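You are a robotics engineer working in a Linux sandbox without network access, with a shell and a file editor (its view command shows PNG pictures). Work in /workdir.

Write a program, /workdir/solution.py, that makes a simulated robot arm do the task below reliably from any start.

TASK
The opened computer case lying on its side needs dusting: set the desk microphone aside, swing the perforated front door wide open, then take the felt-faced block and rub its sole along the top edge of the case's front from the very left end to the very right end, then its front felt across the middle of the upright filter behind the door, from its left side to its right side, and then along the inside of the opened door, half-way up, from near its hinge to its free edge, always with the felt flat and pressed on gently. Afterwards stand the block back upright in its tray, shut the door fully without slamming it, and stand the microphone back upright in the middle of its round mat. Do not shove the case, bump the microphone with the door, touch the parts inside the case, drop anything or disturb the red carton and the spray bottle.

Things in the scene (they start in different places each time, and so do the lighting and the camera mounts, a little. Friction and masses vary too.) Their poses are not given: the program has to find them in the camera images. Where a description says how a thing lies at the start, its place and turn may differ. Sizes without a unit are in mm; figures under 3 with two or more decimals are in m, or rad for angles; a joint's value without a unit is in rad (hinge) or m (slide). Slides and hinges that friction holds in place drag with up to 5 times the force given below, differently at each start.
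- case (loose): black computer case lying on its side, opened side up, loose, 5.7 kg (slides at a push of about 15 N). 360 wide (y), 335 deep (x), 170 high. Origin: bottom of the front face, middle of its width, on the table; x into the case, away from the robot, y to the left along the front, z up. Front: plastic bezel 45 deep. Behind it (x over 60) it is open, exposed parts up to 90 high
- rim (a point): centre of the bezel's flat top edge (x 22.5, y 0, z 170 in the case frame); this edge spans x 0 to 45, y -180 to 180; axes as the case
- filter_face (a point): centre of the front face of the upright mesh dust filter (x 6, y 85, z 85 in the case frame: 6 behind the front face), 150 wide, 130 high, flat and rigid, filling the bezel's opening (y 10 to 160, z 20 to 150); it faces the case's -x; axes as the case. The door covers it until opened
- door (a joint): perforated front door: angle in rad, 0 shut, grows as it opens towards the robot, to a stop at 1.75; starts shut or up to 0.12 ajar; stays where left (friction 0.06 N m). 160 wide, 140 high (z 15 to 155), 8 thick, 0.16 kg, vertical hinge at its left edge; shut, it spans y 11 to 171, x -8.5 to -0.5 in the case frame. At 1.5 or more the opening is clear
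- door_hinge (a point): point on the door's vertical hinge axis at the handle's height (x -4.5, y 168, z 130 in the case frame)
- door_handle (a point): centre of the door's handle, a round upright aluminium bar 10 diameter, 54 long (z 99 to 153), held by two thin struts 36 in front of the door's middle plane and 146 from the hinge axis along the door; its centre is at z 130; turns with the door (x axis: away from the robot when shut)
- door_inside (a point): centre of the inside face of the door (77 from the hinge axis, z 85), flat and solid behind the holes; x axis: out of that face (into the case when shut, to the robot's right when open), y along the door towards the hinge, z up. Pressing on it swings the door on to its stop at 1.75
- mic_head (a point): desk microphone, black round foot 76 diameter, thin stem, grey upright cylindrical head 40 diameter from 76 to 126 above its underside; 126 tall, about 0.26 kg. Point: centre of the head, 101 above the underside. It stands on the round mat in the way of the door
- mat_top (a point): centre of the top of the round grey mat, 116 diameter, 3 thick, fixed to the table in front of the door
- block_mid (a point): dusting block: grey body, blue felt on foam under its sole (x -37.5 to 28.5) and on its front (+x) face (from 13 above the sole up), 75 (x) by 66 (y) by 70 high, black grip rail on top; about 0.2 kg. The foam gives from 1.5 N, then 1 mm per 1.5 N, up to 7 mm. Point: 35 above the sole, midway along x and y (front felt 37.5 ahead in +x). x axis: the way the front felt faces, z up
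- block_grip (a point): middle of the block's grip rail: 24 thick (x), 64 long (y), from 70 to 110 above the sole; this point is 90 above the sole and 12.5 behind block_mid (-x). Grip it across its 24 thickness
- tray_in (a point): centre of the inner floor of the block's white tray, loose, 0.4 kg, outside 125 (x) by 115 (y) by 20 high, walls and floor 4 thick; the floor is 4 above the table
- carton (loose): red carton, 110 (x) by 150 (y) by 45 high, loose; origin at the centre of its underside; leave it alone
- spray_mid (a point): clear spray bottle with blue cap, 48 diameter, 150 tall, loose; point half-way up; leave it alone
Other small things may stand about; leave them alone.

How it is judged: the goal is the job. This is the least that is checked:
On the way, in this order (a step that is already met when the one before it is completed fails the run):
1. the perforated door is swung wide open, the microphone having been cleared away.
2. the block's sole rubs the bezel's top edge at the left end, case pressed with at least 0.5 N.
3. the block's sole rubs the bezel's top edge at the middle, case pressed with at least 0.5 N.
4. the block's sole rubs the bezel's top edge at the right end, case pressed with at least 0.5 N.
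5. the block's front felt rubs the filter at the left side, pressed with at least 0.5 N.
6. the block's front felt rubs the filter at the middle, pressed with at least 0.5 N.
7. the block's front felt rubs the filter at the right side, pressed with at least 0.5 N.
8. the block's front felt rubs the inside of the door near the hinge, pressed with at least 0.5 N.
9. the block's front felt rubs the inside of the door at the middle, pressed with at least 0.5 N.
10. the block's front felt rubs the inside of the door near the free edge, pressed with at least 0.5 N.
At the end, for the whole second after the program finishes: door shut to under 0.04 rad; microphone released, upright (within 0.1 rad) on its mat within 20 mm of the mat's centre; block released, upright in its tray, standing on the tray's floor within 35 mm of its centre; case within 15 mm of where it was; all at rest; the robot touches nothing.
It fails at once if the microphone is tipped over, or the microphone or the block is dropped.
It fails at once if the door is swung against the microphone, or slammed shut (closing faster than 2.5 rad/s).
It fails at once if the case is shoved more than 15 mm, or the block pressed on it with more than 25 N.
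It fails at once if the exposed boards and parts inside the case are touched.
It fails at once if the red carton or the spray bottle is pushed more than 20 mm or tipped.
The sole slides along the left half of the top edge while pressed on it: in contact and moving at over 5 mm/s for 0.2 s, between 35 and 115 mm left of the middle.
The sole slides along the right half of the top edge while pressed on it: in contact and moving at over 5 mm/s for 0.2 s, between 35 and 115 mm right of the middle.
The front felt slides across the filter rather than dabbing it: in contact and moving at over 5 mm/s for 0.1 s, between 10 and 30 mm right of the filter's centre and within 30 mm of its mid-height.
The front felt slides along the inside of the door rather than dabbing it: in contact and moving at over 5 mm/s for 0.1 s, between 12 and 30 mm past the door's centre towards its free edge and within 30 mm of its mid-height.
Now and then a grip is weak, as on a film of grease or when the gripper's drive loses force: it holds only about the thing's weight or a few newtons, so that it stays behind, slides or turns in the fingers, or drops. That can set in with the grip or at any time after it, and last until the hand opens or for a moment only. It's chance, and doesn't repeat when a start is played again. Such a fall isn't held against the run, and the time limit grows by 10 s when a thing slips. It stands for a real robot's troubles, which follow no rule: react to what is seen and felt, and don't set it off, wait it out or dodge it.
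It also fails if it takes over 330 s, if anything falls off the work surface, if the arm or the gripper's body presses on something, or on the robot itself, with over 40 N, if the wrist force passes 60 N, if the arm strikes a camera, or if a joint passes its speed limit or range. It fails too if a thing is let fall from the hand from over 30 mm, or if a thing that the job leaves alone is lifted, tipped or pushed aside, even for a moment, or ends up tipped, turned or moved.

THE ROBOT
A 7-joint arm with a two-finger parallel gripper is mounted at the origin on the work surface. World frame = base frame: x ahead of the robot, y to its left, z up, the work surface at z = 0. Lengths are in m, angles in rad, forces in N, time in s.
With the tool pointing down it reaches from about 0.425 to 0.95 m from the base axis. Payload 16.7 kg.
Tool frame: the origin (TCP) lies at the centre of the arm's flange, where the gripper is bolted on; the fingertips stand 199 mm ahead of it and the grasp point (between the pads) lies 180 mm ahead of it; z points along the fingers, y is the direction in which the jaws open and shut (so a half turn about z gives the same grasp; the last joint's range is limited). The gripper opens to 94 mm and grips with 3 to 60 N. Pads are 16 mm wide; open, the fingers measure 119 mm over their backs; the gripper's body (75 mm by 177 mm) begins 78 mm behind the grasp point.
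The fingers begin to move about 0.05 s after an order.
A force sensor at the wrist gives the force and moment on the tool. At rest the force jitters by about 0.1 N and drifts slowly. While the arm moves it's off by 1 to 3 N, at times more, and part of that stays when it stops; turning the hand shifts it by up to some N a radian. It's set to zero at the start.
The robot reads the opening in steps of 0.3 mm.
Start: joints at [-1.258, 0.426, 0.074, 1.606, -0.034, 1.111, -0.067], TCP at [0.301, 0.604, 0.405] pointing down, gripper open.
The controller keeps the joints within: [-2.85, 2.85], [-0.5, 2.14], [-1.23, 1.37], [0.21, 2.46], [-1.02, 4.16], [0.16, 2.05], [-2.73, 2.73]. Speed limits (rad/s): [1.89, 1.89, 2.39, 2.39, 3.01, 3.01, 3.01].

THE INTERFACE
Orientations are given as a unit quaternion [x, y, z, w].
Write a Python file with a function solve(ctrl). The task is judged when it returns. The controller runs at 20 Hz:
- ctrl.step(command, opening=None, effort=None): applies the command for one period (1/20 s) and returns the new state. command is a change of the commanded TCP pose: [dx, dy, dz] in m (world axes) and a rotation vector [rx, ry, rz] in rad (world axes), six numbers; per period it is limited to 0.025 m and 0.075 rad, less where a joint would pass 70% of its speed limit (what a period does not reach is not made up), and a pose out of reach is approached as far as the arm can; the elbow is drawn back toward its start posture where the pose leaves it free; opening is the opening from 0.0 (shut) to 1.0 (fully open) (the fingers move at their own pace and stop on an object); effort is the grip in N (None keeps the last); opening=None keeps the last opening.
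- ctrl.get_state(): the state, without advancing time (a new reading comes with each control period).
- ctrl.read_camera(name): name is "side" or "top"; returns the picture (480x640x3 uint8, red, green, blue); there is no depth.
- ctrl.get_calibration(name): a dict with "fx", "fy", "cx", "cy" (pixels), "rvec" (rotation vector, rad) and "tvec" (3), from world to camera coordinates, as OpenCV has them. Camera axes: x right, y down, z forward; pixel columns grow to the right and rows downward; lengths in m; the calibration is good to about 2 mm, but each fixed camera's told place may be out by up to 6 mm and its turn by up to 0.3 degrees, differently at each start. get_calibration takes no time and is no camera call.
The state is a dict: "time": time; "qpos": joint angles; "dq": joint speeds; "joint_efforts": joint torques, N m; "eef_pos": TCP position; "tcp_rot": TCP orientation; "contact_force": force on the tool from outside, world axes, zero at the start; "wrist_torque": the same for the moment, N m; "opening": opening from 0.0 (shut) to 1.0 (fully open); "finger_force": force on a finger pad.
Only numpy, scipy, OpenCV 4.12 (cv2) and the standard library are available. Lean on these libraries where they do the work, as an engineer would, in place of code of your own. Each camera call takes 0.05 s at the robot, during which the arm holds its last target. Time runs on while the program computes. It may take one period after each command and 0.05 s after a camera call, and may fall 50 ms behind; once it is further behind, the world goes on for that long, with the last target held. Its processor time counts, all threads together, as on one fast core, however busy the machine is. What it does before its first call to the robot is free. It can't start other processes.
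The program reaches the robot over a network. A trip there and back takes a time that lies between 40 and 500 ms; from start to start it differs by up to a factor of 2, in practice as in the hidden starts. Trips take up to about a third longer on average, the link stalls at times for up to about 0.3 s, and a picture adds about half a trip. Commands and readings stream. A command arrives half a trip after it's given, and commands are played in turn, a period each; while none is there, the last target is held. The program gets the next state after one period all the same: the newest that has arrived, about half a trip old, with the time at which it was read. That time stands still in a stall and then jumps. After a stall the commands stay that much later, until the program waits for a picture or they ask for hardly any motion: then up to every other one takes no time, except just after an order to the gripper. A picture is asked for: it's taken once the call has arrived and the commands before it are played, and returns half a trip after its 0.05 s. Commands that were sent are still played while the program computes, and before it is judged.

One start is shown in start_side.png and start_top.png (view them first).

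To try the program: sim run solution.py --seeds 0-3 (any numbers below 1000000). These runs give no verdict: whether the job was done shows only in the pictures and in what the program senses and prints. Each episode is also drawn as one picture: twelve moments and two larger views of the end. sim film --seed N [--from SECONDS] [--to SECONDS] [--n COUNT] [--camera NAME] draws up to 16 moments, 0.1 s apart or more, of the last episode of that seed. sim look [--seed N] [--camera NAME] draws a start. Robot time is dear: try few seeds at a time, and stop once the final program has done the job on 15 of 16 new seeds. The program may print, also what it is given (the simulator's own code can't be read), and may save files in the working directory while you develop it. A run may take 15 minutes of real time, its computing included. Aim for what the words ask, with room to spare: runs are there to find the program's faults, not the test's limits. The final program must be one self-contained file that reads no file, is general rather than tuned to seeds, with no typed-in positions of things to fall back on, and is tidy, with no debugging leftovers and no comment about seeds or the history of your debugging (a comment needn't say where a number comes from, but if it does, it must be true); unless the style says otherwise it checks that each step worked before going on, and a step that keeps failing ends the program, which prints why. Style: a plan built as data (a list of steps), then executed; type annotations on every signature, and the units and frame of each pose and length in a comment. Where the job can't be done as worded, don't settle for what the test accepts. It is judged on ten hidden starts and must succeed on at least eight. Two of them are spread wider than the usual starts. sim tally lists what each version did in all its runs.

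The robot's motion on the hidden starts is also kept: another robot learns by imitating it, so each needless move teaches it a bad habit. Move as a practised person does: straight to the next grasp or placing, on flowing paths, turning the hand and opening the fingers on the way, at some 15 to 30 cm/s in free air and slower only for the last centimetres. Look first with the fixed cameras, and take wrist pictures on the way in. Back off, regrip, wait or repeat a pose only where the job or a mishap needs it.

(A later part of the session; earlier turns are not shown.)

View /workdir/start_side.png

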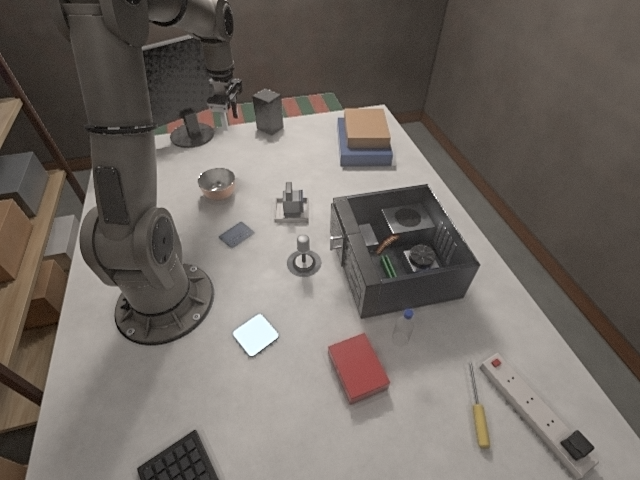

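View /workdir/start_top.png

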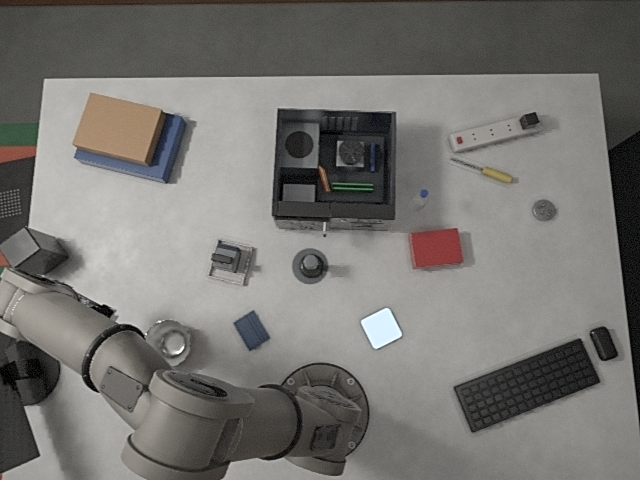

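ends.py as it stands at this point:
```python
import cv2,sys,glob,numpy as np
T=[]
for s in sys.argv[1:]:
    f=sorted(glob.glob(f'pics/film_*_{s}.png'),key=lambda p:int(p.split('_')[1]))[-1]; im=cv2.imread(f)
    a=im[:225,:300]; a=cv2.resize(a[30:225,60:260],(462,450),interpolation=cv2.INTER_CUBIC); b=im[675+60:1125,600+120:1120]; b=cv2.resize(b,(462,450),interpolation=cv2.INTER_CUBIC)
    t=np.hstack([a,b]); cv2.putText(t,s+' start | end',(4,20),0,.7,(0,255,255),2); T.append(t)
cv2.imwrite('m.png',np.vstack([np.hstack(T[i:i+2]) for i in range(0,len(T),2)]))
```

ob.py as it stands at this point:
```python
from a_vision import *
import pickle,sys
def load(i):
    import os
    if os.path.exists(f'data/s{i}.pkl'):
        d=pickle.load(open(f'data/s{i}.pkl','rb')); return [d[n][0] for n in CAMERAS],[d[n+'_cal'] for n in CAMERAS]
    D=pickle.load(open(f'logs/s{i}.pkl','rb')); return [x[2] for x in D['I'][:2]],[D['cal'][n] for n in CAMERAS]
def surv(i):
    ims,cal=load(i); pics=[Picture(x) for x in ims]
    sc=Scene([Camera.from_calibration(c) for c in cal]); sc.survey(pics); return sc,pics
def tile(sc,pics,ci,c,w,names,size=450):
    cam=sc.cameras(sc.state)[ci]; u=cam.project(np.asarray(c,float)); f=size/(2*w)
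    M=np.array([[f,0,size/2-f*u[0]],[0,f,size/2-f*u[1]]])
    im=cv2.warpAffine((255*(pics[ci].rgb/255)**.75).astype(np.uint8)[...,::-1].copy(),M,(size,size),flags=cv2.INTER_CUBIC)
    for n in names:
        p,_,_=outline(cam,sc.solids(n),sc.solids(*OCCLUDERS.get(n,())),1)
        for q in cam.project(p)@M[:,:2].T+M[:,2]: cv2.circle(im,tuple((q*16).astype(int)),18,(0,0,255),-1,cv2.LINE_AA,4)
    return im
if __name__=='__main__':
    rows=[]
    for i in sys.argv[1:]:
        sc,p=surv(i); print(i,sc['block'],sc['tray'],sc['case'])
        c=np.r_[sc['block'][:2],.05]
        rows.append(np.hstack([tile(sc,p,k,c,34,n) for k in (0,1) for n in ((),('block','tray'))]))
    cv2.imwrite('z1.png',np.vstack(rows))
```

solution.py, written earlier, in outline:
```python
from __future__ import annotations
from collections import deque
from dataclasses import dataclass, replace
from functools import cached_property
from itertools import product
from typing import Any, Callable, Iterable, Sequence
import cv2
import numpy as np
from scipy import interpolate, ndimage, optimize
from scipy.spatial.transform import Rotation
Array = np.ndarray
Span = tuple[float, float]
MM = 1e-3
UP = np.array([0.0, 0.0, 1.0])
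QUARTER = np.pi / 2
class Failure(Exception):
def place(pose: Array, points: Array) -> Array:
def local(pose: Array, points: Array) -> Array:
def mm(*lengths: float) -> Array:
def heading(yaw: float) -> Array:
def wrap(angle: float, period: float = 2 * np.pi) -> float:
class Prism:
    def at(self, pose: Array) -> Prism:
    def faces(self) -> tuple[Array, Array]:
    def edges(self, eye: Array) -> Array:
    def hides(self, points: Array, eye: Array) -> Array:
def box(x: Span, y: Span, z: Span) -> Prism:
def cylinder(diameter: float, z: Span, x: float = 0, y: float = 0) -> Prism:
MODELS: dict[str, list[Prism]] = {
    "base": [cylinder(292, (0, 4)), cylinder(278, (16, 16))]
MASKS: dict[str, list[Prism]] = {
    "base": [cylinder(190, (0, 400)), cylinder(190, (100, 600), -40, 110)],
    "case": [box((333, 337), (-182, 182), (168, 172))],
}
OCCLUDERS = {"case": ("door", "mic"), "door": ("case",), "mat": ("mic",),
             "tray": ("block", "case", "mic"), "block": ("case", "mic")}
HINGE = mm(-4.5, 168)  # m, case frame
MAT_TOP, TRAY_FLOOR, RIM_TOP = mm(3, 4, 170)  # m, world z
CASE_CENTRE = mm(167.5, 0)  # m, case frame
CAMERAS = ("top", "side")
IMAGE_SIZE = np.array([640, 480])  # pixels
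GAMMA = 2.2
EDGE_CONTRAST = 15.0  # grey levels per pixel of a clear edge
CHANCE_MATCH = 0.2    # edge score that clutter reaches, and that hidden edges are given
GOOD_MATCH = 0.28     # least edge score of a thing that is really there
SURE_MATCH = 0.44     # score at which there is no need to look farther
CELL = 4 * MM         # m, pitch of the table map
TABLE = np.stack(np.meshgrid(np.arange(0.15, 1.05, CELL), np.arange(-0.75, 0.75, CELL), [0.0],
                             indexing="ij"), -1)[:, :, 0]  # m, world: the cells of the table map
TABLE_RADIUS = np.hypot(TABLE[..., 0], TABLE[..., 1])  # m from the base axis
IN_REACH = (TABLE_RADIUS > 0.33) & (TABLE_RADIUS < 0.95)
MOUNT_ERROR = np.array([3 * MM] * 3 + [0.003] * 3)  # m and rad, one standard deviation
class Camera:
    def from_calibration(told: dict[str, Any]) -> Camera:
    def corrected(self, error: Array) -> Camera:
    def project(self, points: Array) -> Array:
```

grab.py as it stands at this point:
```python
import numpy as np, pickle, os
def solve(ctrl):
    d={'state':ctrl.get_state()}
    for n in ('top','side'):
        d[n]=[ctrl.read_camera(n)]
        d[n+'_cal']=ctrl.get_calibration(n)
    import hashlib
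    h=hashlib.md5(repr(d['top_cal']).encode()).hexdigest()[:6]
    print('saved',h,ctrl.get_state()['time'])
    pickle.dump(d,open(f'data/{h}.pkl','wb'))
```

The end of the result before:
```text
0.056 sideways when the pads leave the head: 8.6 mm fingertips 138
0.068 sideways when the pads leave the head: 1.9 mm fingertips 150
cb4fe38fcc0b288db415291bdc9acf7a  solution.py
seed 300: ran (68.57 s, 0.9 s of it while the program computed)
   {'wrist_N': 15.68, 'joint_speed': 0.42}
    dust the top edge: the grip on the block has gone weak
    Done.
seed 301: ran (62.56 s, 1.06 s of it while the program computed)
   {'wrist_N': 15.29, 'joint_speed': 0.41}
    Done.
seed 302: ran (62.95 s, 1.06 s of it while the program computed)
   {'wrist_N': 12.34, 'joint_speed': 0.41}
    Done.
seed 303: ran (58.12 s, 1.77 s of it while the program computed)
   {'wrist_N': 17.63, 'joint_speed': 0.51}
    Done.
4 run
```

```bash
cd /workdir && sim run solution.py --seeds 304-307 | sed 's/peaks (.*limit)://' | grep -v 'drawn\|printed'; python3 ends.py 300 301 302 303 304 305 306 307
```

View /workdir/m.png

```text
seed 304: ran (66.5 s, 0.76 s of it while the program computed)
   {'wrist_N': 13.47, 'joint_speed': 0.41}
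    Done.
seed 305: ran (59.08 s, 0.87 s of it while the program computed)
   {'wrist_N': 12.29, 'joint_speed': 0.41}
    Done.
seed 306: ran (57.05 s, 1.09 s of it while the program computed)
   {'wrist_N': 14.4, 'joint_speed': 0.45}
    Done.
seed 307: ran (59.23 s, 3.57 s of it while the program computed)
   {'wrist_N': 13.58, 'joint_speed': 0.47}
    Done.
4 run
```

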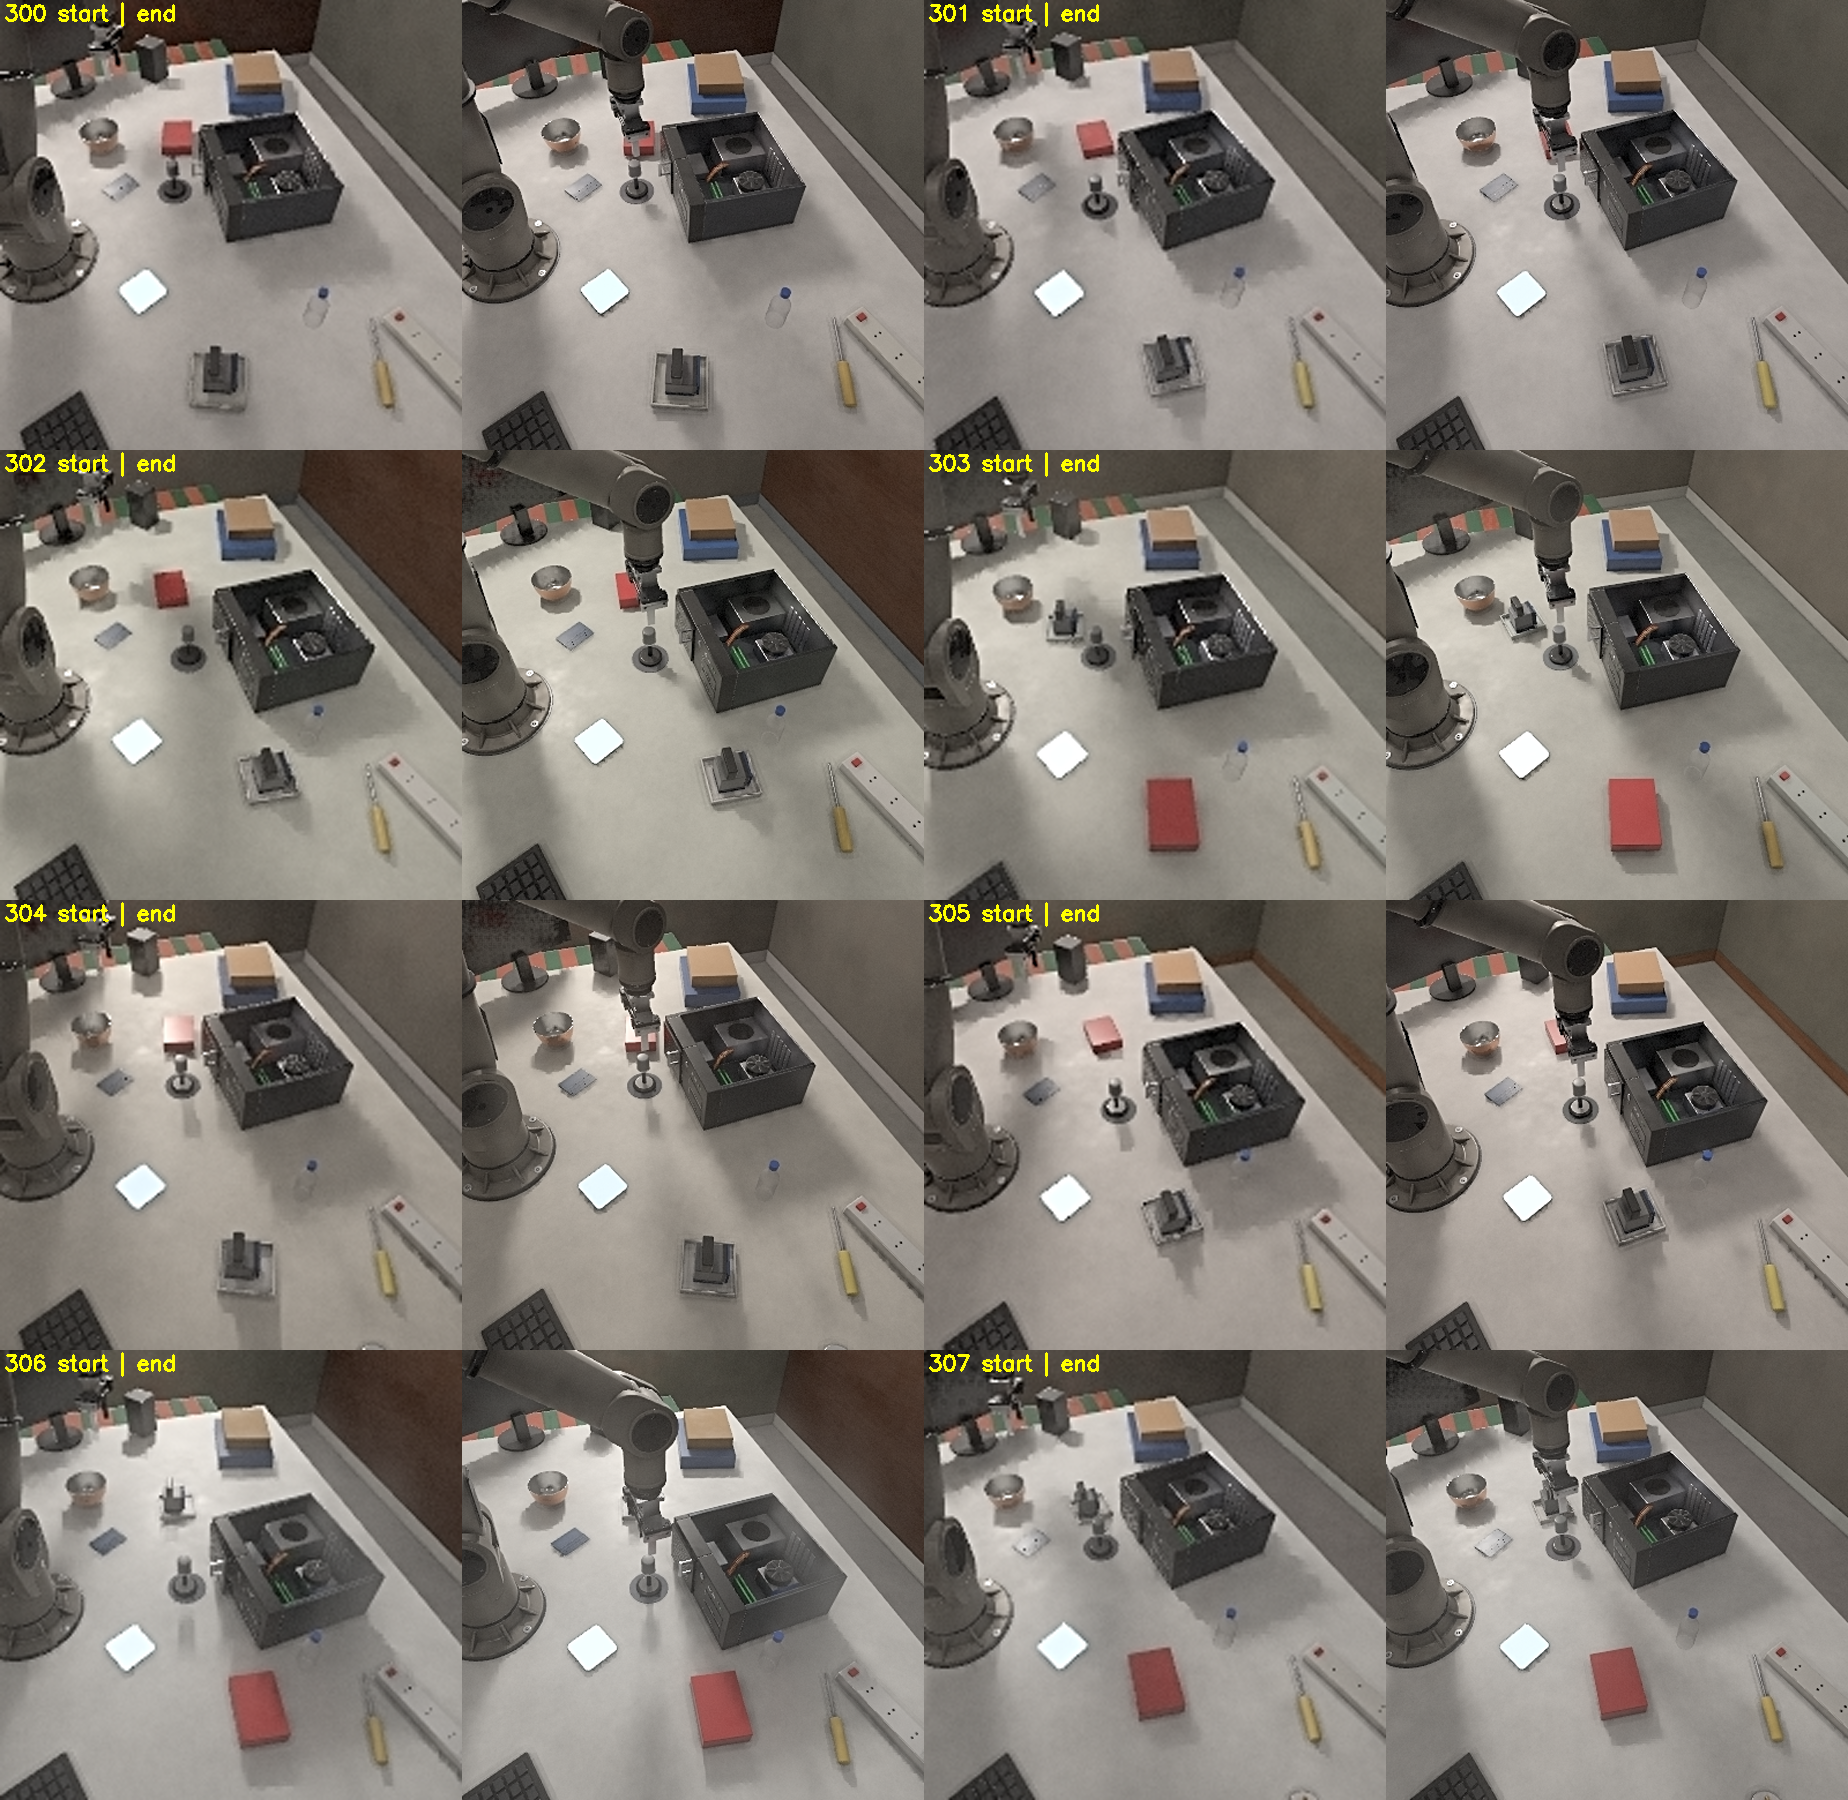

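```bash
cd /workdir && sim run solution.py --seeds 308-311 | sed 's/peaks (.*limit)://' | grep -v 'drawn\|printed'
```

```text
seed 308: ran (54.94 s, 1.2 s of it while the program computed)
   {'wrist_N': 14.19, 'joint_speed': 0.41}
    Done.
seed 309: ran (56.27 s, 1.18 s of it while the program computed)
   {'wrist_N': 11.98, 'joint_speed': 0.44}
    Done.
seed 310: ran (61.11 s, 1.84 s of it while the program computed)
   {'wrist_N': 21.42, 'joint_speed': 0.47}
    shut the door: the fingers closed to 0 mm, not 10 mm
    Done.
seed 311: ran (55.15 s, 1.15 s of it while the program computed)
   {'wrist_N': 15.73, 'joint_speed': 0.45}
    dust the top edge: the grip on the block has gone weak
    Done.
4 run
```

```bash
cd /workdir && rm -f pics/part_*; sim film --seed 310 --from 37.5 --to 45 --n 16 --camera side; sim look --seed 310 --camera top; python3 - <<'E'
import cv2,glob,os,numpy as np
im=cv2.imread(glob.glob('pics/part_*')[0]); T=[]
for k in range(16):
    t=im[k//4*225:k//4*225+225,k%4*300:k%4*300+300]; c=cv2.resize(t[50:130,90:180],None,fx=5,fy=5,interpolation=cv2.INTER_CUBIC); c[:18,:80]=t[:18,:80]; T.append(c)
cv2.imwrite('z1.png',np.vstack([np.hstack(T[i:i+4]) for i in range(0,16,4)]))
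E
ls -t pics | head -5
```

View /workdir/z1.png

```text
picture: /workdir/pics/part_0_310.png
picture: /workdir/pics/look_252.png
look_252.png
part_0_310.png
film_103_311.png
film_103_310.png
film_103_309.png
```

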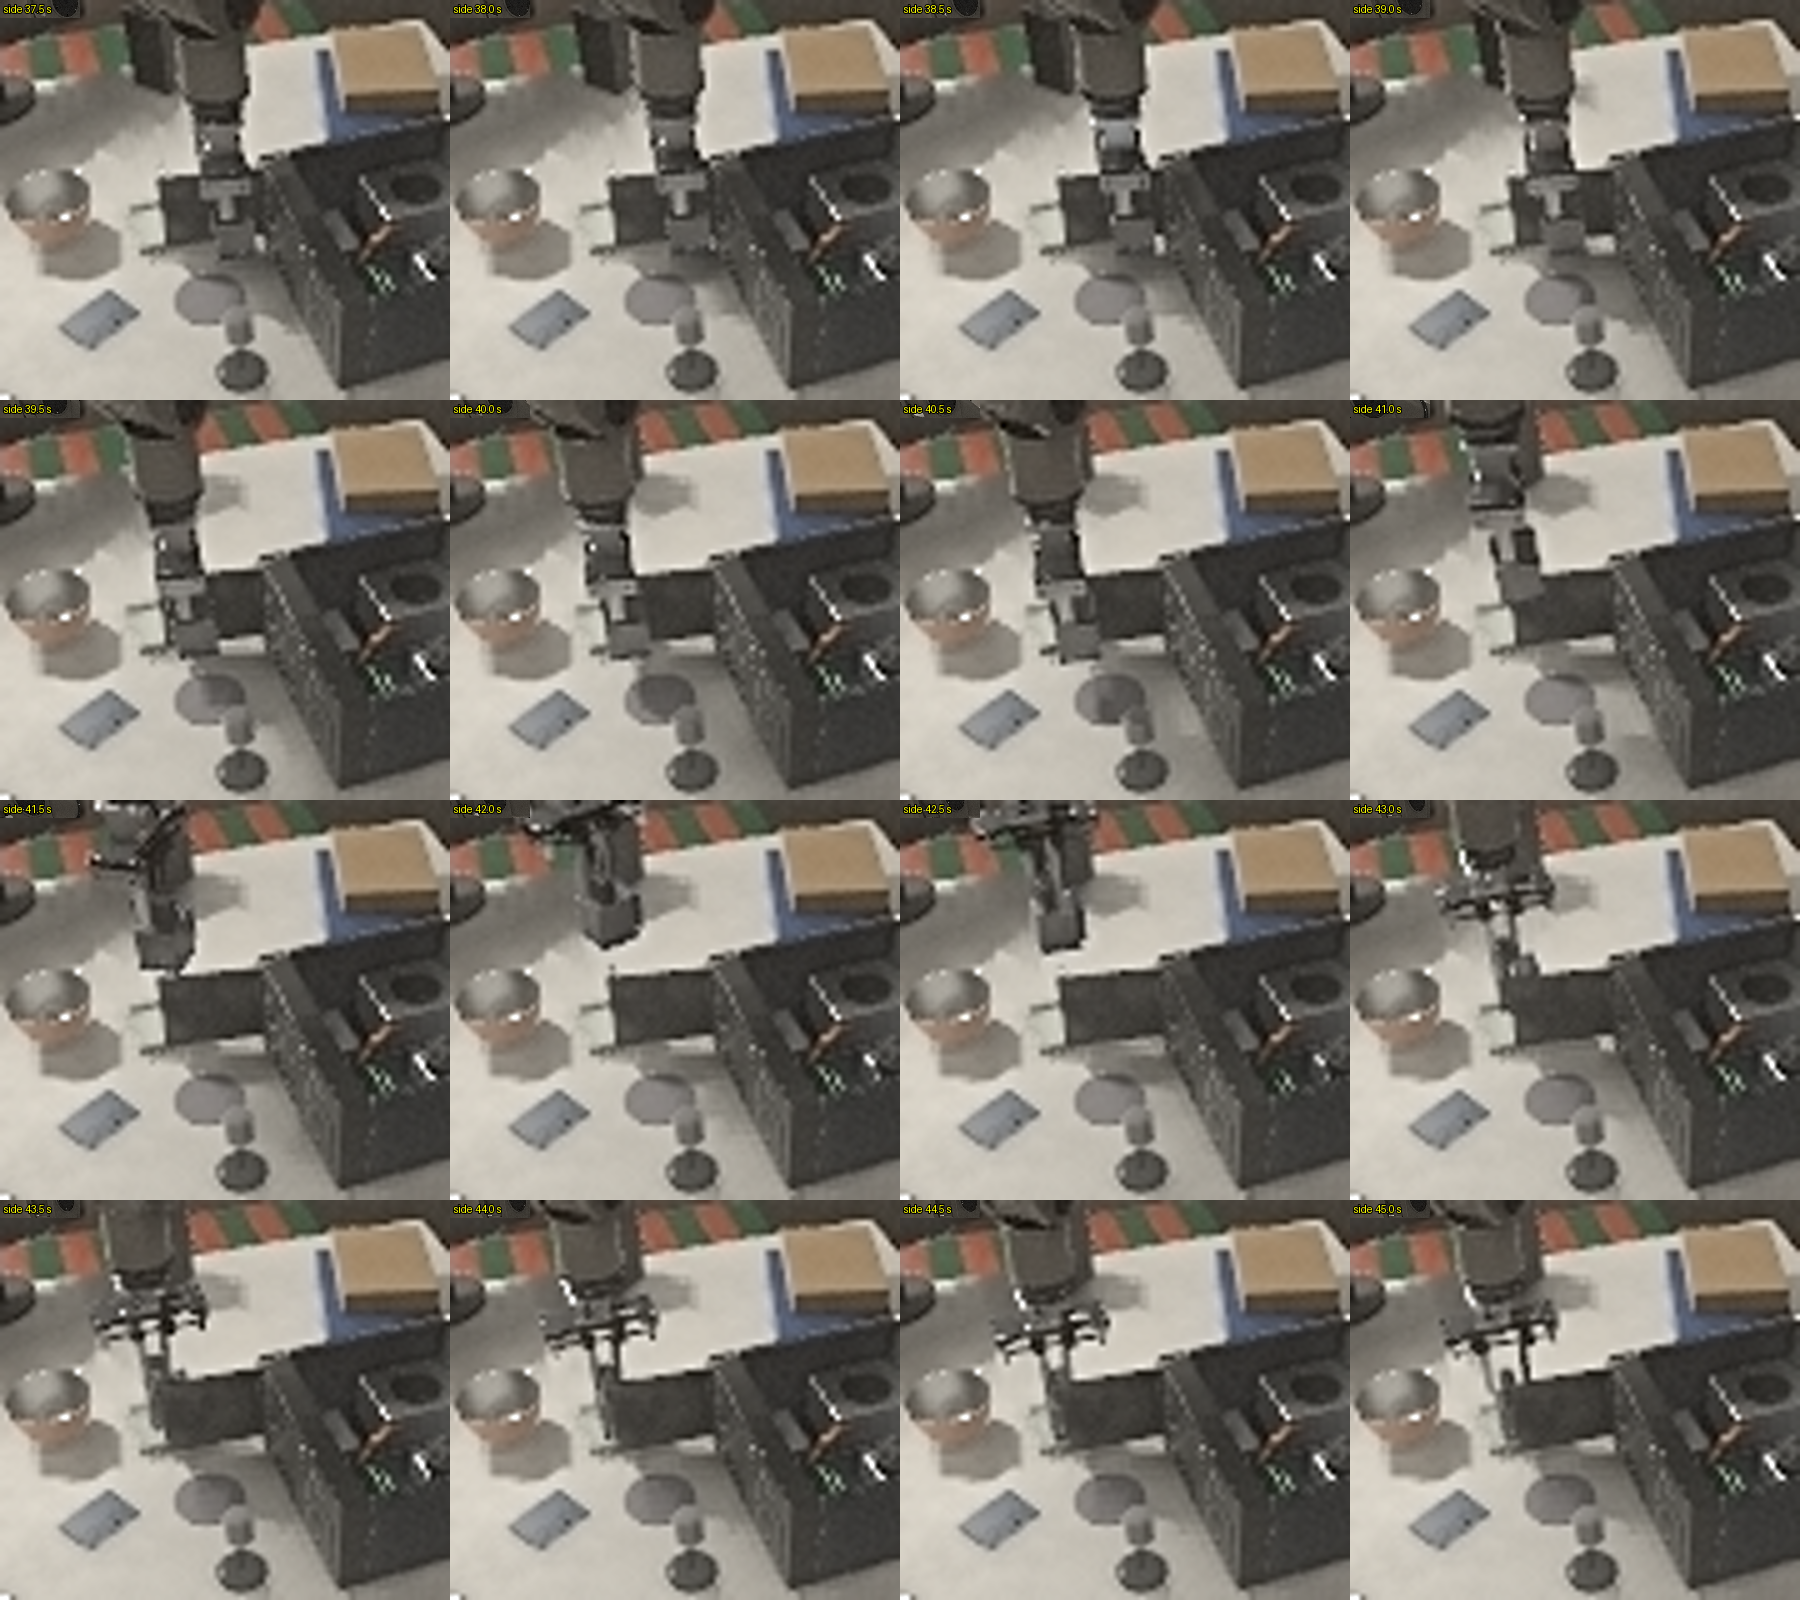

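```bash
cd /workdir && sim run grab.py --seeds 310 > g.txt; python3 - <<'E'
import re,os
for s,h in re.findall(r'seed (\d+):(?:(?!\nseed \d+:).)*?saved (\w+)',open('g.txt').read(),re.S): os.rename(f'data/{h}.pkl',f'data/s{s}.pkl')
from ob import *
import solution as S
sc,p=surv(310); sc.door_angle=1.75
j=S.Job.__new__(S.Job); j.scene=sc
H=place(sc['door'],S.HANDLE)
print('tray',local(sc['case'],sc['tray'][:2]),sc['tray'][2]-sc['case'][2],'block',local(sc['case'],sc['block'][:2]),sc['block'][2]-sc['case'][2])
print('handle in block',local(sc['block'],H)*1e3,'dodge',j.dodge(sc['block'])*1e3)
d=j.dodge(sc['tray'])[:2]; spot=sc['tray']+np.r_[d/max(1,np.linalg.norm(d)/.012),0]
print('handle in spot',local(spot,H)*1e3,'dodge',j.dodge(spot)*1e3)
print('tray corners in door',local(sc['door'],sc.solids('tray')[0].corners)*1e3)
E
rm -f pics/part_*; sim film --seed 310 --from 42.9 --to 43.7 --n 9 --camera side;sim film --seed 310 --from 19 --to 23 --n 9 --camera side; python3 - <<'E'
import cv2,glob,os,numpy as np
R=[]
for f in sorted(glob.glob('pics/part_*'),key=os.path.getmtime):
    im=cv2.imread(f); T=[]
    for k in range(9):
        t=im[k//3*300:k//3*300+300,k%3*400:k%3*400+400]; c=cv2.resize(t[80:145,145:195],None,fx=7,fy=7,interpolation=cv2.INTER_CUBIC); c[:18,:80]=t[:18,:80]; T.append(c)
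    T.append(T[0]*0); R+= [np.hstack(T[:5]),np.hstack(T[5:])]
cv2.imwrite('z1.png',np.vstack(R))
E
```

View /workdir/z1.png

```text
tray [-0.14120998  0.21778725] -0.06967748156631502 block [-0.14211565  0.21247883] 0.022315848987254756
handle in block [  0.74910795  16.95609442 139.        ] dodge [10.32543771 70.65046051 -0.        ]
handle in spot [ -2.65729593  -0.33347838 139.        ] dodge [ 7.66212013 52.42705743 -0.        ]
tray corners in door [[  39.36522687 -199.23540597]
 [  25.70180889  -74.98440594]
 [ -88.60911114  -87.55475048]
 [ -74.94569316 -211.80575051]]
picture: /workdir/pics/part_0_310.png
picture: /workdir/pics/part_1_310.png
Traceback (most recent call last):
  File "<stdin>", line 6, in <module>
cv2.error: OpenCV(4.12.0) /io/opencv/modules/imgproc/src/resize.cpp:4208: error: (-215:Assertion failed) !ssize.empty() in function 'resize'
```

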